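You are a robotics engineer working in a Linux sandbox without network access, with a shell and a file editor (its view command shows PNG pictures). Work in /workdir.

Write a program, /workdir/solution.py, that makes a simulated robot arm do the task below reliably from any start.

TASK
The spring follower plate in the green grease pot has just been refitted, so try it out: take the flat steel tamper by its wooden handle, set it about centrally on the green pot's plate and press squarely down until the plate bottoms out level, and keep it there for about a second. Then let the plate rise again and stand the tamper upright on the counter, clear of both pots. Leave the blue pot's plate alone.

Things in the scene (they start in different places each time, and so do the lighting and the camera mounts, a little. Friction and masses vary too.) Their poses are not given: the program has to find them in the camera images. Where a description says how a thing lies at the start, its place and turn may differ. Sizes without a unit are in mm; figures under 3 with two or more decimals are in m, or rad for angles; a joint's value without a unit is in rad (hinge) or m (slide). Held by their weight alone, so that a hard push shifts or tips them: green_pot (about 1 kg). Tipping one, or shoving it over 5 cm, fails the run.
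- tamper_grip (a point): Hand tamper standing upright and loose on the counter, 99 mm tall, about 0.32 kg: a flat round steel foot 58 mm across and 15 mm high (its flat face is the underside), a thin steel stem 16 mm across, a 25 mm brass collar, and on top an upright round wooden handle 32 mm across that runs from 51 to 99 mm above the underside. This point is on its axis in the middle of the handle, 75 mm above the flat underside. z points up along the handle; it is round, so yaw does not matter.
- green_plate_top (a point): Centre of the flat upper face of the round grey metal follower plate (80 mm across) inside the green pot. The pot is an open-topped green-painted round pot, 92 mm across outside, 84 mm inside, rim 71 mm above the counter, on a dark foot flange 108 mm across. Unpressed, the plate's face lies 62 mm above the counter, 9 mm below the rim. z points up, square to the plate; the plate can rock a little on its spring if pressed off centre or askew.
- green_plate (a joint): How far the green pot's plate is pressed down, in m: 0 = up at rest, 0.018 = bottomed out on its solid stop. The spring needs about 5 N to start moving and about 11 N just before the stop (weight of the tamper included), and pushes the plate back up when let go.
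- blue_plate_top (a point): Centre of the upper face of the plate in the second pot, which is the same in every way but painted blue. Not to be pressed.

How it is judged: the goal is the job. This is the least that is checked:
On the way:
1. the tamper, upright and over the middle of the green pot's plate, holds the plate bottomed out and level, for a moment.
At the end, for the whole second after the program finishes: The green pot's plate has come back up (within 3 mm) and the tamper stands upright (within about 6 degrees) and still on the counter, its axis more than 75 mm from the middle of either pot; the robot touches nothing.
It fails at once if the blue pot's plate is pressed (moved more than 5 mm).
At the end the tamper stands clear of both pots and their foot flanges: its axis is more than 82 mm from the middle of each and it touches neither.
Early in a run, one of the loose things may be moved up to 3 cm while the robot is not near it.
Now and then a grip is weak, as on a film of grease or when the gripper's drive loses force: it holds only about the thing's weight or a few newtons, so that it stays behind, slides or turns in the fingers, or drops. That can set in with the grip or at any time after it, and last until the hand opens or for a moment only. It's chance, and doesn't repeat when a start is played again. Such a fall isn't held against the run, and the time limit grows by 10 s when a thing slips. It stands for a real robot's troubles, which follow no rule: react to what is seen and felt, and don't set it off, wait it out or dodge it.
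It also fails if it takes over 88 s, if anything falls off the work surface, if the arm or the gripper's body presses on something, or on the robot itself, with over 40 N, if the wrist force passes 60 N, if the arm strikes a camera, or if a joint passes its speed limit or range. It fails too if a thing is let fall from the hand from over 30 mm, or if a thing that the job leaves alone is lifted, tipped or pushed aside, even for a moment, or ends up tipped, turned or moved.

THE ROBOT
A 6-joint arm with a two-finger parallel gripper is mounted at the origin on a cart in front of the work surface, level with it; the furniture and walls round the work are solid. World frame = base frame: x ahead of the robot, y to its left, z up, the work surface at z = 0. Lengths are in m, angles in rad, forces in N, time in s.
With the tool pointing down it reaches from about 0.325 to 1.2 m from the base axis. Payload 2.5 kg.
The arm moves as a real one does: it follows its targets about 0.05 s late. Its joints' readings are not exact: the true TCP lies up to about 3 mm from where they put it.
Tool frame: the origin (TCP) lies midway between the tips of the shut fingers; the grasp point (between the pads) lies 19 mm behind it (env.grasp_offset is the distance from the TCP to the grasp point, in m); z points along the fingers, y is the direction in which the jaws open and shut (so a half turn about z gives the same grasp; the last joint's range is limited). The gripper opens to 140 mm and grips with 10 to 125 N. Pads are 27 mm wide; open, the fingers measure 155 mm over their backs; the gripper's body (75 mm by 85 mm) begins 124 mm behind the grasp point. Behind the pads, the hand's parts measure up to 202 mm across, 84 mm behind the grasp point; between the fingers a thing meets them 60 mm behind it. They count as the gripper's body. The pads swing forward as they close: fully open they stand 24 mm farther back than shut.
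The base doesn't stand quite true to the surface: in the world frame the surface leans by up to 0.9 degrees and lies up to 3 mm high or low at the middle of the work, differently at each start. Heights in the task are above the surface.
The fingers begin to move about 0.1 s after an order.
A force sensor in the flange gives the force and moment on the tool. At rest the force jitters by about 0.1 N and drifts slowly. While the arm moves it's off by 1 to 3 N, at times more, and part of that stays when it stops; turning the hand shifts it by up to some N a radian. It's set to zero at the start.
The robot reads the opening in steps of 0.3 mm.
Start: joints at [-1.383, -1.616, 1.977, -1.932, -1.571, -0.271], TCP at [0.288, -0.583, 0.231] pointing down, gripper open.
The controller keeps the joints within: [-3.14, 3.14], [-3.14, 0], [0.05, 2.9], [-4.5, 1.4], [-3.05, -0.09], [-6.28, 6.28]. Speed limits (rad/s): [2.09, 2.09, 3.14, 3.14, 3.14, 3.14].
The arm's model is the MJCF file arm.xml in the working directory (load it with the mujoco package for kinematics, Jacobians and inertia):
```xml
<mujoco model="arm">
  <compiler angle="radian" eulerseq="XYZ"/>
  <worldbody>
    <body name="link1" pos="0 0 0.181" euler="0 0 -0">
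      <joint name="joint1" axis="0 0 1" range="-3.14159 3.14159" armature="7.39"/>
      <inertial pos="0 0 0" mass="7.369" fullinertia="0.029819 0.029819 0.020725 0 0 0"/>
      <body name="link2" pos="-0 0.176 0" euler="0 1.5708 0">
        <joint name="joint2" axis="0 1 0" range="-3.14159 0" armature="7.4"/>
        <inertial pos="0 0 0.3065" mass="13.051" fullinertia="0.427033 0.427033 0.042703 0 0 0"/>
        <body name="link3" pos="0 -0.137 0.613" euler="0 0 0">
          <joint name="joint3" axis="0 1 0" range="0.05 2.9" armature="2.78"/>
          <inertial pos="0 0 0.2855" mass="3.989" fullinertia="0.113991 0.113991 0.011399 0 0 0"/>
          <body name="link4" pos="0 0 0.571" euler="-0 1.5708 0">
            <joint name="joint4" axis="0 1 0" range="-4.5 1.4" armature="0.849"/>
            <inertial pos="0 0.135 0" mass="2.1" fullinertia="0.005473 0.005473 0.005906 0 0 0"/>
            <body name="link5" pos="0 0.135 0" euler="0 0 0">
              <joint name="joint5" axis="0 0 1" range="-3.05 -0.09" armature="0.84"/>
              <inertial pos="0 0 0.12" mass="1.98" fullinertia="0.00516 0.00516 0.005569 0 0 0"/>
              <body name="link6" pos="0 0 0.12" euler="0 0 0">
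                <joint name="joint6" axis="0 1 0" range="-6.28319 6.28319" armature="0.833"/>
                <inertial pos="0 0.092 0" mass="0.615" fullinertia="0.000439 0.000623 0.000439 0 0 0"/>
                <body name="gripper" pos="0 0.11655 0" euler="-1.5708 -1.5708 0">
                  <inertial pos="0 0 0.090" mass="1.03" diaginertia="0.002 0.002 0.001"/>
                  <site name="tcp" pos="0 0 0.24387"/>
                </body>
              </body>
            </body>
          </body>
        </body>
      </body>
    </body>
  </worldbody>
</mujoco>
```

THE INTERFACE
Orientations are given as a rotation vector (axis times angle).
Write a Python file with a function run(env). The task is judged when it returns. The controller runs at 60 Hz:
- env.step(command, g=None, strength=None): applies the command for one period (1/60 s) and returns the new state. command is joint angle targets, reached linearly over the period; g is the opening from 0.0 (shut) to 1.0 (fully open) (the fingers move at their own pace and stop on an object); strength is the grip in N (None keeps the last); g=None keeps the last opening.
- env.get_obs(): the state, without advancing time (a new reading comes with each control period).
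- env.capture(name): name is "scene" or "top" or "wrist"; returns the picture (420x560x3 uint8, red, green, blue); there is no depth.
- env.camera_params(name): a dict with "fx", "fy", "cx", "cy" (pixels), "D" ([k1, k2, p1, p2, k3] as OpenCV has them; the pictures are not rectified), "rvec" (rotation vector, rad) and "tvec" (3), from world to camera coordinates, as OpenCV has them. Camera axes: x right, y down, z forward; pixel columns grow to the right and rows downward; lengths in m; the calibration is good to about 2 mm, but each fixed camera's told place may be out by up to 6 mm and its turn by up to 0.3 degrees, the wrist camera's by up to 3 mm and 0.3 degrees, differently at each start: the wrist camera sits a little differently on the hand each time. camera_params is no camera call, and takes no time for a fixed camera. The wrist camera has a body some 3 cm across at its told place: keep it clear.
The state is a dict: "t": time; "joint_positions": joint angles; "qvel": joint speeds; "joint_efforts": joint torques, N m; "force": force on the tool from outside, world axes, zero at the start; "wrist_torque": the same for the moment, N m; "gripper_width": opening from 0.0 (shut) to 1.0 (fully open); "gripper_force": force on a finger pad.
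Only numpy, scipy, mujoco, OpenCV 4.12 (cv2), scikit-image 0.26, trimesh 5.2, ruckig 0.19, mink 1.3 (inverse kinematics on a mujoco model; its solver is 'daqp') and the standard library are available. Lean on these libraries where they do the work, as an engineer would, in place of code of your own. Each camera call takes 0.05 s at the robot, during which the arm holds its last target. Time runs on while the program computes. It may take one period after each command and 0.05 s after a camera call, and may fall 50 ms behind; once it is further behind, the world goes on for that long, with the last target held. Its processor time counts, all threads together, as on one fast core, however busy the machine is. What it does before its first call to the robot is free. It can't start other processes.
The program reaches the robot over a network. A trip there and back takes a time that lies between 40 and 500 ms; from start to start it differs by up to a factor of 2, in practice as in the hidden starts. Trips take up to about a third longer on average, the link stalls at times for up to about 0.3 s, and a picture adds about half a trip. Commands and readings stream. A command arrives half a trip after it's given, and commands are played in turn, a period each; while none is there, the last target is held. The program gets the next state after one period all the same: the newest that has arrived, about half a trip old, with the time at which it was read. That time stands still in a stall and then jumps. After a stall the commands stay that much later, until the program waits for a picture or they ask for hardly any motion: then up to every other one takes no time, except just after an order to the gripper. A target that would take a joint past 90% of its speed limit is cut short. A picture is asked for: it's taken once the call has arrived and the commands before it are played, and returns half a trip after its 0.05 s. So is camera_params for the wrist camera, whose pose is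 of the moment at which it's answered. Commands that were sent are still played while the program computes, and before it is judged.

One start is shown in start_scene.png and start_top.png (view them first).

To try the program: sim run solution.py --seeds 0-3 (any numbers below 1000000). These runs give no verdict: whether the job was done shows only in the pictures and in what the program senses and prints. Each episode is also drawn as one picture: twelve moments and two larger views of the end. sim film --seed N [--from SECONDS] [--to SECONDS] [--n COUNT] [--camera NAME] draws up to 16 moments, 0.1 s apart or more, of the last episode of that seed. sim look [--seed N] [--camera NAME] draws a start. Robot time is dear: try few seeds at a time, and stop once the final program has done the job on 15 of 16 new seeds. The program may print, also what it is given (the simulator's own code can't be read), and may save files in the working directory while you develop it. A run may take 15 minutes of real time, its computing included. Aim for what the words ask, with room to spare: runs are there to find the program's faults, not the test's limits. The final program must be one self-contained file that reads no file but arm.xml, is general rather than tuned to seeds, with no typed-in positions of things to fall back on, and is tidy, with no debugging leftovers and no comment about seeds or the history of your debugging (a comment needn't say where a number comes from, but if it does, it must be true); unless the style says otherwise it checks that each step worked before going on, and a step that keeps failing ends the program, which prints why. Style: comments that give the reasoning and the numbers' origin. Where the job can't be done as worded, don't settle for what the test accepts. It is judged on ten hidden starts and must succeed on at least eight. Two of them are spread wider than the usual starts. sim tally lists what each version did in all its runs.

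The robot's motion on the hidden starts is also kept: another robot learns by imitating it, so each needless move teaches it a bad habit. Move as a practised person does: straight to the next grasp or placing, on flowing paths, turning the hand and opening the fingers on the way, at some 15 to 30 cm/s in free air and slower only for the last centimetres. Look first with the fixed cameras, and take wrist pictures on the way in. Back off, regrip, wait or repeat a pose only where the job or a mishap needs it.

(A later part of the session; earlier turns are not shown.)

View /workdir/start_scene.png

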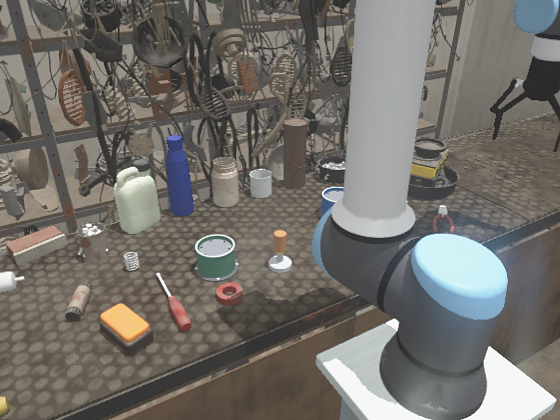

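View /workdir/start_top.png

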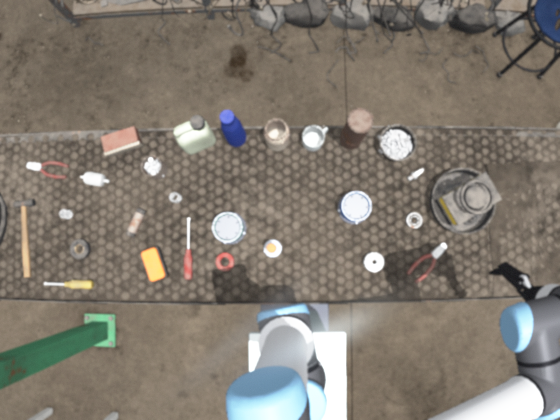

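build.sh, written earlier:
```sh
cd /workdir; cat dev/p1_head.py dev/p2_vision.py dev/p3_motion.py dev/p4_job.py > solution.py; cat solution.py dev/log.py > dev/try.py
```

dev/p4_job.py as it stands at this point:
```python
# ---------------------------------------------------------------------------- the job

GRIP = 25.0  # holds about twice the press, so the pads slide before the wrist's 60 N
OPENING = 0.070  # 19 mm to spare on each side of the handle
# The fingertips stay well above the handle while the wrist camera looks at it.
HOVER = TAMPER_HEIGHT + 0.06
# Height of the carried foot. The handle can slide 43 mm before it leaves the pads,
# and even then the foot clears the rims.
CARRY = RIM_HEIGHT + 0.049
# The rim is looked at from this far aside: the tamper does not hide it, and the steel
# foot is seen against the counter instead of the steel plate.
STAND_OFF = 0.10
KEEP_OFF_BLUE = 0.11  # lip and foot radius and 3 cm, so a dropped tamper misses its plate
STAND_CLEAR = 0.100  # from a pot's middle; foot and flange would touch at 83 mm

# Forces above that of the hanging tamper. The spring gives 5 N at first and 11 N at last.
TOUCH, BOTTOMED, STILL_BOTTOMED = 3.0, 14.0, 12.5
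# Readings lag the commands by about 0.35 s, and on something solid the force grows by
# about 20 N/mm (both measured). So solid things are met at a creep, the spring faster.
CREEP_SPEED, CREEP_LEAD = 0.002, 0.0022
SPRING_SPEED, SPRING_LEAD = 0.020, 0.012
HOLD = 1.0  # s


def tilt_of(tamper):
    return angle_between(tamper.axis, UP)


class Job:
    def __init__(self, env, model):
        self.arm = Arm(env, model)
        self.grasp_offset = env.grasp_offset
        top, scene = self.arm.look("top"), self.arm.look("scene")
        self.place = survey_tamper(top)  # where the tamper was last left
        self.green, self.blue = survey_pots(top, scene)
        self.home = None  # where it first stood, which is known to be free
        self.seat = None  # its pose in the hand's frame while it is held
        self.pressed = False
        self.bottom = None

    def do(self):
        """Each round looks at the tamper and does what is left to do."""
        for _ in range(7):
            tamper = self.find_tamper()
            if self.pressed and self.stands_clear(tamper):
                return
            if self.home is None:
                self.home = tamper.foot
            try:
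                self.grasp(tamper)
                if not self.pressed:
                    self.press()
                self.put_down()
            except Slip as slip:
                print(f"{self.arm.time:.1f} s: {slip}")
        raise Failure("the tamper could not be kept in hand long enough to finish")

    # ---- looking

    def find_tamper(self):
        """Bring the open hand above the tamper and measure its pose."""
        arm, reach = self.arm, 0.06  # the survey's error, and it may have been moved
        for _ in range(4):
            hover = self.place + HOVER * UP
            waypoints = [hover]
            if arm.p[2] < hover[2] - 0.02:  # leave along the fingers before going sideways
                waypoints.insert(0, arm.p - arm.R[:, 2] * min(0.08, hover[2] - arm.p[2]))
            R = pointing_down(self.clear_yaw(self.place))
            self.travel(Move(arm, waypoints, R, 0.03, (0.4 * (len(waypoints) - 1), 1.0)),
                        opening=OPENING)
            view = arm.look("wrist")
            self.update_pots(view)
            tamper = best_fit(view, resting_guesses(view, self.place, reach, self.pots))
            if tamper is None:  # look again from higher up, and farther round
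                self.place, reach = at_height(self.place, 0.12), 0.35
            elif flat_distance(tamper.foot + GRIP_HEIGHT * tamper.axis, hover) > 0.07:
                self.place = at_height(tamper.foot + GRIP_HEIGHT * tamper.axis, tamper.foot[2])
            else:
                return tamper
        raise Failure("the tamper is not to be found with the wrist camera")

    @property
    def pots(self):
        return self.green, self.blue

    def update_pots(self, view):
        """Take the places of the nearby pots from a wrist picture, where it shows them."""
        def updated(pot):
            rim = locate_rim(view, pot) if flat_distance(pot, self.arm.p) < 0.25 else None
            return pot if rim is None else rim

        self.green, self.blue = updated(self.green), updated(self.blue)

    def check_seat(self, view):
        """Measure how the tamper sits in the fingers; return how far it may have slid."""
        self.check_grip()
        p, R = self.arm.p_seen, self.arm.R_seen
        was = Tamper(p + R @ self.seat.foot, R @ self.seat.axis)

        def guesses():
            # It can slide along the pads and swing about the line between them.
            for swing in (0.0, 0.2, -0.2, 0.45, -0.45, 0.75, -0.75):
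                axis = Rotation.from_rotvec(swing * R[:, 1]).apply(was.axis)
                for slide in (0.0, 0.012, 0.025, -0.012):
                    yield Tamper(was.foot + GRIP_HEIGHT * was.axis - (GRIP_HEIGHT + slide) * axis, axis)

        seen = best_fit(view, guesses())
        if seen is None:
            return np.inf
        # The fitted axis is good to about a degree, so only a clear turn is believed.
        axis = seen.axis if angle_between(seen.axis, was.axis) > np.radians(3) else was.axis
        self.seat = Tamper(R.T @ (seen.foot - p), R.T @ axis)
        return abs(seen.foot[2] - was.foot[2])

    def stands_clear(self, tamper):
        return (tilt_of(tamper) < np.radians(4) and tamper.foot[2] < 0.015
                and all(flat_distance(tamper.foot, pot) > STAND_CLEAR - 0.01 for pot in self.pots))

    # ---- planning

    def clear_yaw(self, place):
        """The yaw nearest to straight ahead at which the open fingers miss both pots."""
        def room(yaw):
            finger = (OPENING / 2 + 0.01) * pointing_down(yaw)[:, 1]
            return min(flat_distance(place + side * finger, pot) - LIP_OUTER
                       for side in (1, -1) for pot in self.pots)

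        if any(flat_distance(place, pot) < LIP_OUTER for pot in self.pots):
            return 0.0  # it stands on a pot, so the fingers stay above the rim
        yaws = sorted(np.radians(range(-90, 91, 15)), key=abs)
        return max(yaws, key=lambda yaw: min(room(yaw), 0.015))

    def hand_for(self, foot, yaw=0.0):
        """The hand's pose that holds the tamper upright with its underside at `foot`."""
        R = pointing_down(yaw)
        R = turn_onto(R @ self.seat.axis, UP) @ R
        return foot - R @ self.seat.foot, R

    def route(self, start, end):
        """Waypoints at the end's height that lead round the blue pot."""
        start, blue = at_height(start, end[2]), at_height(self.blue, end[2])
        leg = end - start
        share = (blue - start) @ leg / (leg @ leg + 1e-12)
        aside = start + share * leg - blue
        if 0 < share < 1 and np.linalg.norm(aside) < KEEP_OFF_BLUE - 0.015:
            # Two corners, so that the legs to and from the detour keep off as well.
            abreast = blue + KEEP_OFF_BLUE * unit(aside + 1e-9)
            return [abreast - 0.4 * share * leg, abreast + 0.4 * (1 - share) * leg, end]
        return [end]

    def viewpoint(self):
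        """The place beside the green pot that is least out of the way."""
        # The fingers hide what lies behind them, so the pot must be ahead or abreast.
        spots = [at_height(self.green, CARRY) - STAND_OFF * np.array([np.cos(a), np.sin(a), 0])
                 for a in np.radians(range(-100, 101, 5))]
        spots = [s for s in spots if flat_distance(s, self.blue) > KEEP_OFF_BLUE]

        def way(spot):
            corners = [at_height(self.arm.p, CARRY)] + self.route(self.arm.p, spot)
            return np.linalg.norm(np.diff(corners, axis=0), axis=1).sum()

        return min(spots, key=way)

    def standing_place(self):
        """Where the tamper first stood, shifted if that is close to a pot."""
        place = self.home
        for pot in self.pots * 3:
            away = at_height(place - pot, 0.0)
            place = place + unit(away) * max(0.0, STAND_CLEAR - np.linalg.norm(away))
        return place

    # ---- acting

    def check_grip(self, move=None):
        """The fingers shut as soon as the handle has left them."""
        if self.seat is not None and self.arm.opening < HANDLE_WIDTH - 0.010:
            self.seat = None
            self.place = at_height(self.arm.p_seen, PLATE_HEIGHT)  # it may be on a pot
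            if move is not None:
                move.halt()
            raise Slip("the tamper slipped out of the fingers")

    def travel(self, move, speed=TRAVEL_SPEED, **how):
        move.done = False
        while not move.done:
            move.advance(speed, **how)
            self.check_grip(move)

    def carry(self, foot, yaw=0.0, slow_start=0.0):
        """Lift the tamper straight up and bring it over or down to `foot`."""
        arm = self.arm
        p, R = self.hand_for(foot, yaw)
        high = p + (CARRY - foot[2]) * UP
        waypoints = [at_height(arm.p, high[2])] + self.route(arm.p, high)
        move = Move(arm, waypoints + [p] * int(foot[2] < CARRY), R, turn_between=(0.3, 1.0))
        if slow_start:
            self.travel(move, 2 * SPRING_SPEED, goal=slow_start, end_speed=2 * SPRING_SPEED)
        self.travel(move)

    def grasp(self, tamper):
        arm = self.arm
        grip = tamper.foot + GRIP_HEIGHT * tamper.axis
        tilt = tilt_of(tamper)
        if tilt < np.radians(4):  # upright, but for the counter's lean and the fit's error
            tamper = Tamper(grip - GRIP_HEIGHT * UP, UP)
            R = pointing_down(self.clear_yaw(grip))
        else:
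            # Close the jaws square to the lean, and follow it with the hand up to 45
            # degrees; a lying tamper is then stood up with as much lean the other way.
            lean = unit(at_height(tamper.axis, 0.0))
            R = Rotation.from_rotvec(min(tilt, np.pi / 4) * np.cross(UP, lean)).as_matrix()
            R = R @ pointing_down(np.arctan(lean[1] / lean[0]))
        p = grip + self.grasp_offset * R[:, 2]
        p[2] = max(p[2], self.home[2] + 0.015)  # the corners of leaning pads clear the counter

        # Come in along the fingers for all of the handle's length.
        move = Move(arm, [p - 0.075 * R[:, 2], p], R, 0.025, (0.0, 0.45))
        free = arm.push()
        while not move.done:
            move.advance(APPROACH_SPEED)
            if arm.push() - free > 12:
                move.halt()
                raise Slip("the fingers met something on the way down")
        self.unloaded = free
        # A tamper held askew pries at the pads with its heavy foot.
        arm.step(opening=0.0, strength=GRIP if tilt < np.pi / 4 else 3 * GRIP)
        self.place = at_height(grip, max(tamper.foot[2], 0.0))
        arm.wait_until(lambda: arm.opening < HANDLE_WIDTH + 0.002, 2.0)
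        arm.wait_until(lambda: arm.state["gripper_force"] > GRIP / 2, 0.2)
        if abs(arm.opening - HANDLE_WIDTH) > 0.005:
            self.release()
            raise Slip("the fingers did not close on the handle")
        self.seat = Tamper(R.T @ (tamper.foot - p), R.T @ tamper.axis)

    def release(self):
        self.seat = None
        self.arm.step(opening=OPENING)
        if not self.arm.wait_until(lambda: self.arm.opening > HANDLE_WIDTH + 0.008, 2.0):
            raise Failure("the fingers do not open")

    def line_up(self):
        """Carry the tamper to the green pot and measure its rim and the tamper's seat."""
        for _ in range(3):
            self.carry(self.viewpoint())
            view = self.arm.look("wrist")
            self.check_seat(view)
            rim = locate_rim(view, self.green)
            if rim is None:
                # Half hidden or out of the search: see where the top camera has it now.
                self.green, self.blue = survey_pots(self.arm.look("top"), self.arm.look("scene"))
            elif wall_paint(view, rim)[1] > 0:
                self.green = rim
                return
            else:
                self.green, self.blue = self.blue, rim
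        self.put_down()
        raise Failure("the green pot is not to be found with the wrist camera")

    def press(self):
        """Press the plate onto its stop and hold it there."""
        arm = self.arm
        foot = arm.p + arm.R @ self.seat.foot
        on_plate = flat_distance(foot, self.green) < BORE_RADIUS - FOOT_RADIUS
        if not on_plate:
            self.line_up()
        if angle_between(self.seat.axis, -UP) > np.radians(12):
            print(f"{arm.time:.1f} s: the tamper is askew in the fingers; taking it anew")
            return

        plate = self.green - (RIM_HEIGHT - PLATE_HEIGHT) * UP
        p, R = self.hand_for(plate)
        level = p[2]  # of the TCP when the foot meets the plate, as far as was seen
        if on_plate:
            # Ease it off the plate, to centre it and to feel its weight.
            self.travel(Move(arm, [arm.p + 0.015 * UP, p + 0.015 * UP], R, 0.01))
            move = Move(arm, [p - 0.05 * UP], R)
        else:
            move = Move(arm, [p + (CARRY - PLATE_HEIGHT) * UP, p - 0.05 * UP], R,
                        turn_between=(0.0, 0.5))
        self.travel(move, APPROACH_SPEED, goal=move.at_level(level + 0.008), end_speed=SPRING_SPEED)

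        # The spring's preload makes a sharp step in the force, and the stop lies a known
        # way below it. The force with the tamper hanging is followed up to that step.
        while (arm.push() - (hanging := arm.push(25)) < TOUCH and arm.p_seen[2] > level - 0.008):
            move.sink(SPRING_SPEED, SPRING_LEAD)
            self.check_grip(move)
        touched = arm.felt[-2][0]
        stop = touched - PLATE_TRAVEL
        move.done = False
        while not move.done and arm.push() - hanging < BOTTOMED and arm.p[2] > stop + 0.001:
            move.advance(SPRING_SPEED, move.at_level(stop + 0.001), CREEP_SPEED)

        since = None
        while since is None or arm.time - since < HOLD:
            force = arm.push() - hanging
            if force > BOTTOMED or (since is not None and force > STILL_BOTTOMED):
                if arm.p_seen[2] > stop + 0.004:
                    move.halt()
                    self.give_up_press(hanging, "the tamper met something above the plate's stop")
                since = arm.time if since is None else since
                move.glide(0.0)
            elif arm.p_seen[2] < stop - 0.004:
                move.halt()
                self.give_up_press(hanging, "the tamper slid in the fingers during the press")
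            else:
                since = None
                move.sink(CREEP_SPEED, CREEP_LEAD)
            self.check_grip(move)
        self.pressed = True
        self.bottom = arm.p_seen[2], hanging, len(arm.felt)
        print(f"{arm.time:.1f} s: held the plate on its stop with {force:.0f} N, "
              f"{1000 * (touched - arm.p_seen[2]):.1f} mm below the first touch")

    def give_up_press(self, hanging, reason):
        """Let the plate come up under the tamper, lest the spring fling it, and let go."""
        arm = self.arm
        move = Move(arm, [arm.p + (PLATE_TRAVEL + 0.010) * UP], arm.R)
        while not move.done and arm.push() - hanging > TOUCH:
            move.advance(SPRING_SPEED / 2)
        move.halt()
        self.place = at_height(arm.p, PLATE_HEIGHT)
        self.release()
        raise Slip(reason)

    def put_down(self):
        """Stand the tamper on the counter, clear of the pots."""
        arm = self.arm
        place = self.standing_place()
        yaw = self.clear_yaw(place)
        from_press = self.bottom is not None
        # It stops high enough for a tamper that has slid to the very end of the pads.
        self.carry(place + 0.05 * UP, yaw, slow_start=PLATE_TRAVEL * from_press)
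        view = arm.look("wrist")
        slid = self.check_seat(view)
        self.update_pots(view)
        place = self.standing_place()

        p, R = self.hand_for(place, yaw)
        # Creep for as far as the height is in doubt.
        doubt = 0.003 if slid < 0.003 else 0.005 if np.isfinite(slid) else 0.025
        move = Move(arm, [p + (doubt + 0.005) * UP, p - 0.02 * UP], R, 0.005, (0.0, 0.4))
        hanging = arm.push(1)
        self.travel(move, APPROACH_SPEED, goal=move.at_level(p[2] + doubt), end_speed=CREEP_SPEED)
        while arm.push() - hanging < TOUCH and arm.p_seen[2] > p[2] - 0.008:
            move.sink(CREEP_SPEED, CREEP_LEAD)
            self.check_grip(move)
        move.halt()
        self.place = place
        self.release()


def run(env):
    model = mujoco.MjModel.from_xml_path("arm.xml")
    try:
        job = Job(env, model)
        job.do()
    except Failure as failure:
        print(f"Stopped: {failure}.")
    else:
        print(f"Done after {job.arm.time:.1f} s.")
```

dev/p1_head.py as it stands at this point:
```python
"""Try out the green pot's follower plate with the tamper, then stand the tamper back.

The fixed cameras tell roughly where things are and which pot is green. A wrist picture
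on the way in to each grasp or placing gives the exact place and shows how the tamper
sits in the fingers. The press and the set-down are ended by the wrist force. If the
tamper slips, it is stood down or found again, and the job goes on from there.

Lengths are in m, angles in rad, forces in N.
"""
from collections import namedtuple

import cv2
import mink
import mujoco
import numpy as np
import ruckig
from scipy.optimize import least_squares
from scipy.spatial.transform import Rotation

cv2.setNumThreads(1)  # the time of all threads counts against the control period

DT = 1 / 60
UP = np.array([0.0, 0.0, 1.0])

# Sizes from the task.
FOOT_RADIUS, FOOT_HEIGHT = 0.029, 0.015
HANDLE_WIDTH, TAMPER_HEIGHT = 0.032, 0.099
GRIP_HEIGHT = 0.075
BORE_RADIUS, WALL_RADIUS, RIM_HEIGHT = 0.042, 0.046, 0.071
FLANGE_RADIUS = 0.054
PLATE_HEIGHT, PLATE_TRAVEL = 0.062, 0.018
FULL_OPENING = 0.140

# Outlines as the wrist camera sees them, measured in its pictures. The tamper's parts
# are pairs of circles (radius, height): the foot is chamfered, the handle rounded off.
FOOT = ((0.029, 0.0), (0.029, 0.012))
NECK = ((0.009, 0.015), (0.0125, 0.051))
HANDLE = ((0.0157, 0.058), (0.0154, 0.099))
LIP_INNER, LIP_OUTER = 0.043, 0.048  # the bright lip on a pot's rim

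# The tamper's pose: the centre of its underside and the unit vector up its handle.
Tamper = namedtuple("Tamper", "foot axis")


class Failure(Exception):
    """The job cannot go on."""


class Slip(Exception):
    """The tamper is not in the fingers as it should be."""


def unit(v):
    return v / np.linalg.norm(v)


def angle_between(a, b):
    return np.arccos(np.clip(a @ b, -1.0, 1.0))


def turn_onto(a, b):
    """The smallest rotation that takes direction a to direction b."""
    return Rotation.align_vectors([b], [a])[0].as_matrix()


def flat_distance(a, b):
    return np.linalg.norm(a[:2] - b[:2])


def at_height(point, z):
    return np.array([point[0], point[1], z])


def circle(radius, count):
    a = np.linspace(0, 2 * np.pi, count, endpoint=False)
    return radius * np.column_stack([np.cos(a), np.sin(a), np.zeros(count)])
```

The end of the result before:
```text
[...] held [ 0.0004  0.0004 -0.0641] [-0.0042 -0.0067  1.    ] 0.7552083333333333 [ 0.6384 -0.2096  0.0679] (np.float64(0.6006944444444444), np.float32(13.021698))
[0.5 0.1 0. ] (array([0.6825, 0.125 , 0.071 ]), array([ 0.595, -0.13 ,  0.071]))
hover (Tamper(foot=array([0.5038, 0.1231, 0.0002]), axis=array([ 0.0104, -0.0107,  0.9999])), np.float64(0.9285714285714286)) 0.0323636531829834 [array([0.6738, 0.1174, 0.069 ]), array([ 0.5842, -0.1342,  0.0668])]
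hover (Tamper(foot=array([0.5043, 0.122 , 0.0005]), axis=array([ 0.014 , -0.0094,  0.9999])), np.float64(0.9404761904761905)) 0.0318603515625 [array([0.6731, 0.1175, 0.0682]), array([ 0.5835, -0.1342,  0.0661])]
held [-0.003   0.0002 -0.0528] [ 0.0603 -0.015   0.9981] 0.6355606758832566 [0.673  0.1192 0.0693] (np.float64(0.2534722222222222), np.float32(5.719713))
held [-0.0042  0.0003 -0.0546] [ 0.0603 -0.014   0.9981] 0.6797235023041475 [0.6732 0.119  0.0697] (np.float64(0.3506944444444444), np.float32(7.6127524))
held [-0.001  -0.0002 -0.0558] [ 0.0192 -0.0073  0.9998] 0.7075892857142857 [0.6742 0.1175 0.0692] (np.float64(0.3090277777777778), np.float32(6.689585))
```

```bash
cd /workdir; python - <<'E'
s=open('dev/p4_job.py').read()
s=s.replace('''        from_press = self.bottom is not None
''','''        bottom, self.bottom = self.bottom, None
''')
s=s.replace('''slow_start=PLATE_TRAVEL * from_press)
''','''slow_start=PLATE_TRAVEL if bottom else 0.0)
        if bottom:
            self.check_rise(*bottom)
''')
s=s.replace('''    def put_down(self):''','''    def check_rise(self, stop, hanging, reading):
        """The plate pushes on the rising tamper for as long as it follows it."""
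        z, force = np.array(self.arm.felt[reading:]).T
        free = median_filter(force, 5) - hanging < TOUCH
        rise = z[np.argmax(free)] - stop
        verdict = "" if rise > PLATE_TRAVEL - 0.003 else ": it sticks, or the grip gave way"
        print(f"{self.arm.time:.1f} s: felt the plate follow for {1000 * rise:.1f} mm{verdict}")

    def put_down(self):''')
s=s.replace("        self.unloaded = free\n","")
open('dev/p4_job.py','w').write(s)
s=open('dev/p1_head.py').read()
s=s.replace("from scipy.optimize","from scipy.ndimage import median_filter\nfrom scipy.optimize")
open('dev/p1_head.py','w').write(s)
E
sh dev/build.sh; sim run dev/try.py --seeds 11,14,20 || sim run dev/try.py --seeds 11-11
```

```text
seed 11: ran (24.59 s, 0.55 s of it while the program computed)
  peaks (forces smoothed over 0.04 s; joint_speed as a share of its limit): {'wrist_N': 18.85, 'joint_speed': 0.24}
  printed:
    13.1 s: held the plate on its stop with 21 N, 18.2 mm below the first touch
    15.6 s: felt the plate follow for 18.8 mm
    Done after 23.1 s.
    data/r_1799214622759027.pkl
seed 14: ran (23.67 s, 0.1 s of it while the program computed)
  peaks (forces smoothed over 0.04 s; joint_speed as a share of its limit): {'wrist_N': 18.58, 'joint_speed': 0.3}
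  printed:
    15.1 s: held the plate on its stop with 20 N, 18.2 mm below the first touch
    17.6 s: felt the plate follow for 19.0 mm
    Done after 22.2 s.
    data/r_1799214616906954.pkl
seed 20: ran (22.92 s, 0.17 s of it while the program computed)
  peaks (forces smoothed over 0.04 s; joint_speed as a share of its limit): {'wrist_N': 18.64, 'joint_speed': 0.29}
  printed:
    14.1 s: held the plate on its stop with 21 N, 18.2 mm below the first touch
    17.0 s: felt the plate follow for 18.8 mm
    Done after 21.4 s.
    data/r_1799214614099749.pkl
seed 11 drawn, picture: /workdir/pics/film_9_11.png
seed 14 drawn, picture: /workdir/pics/film_9_14.png
seed 20 drawn, picture: /workdir/pics/film_9_20.png
3 run
```

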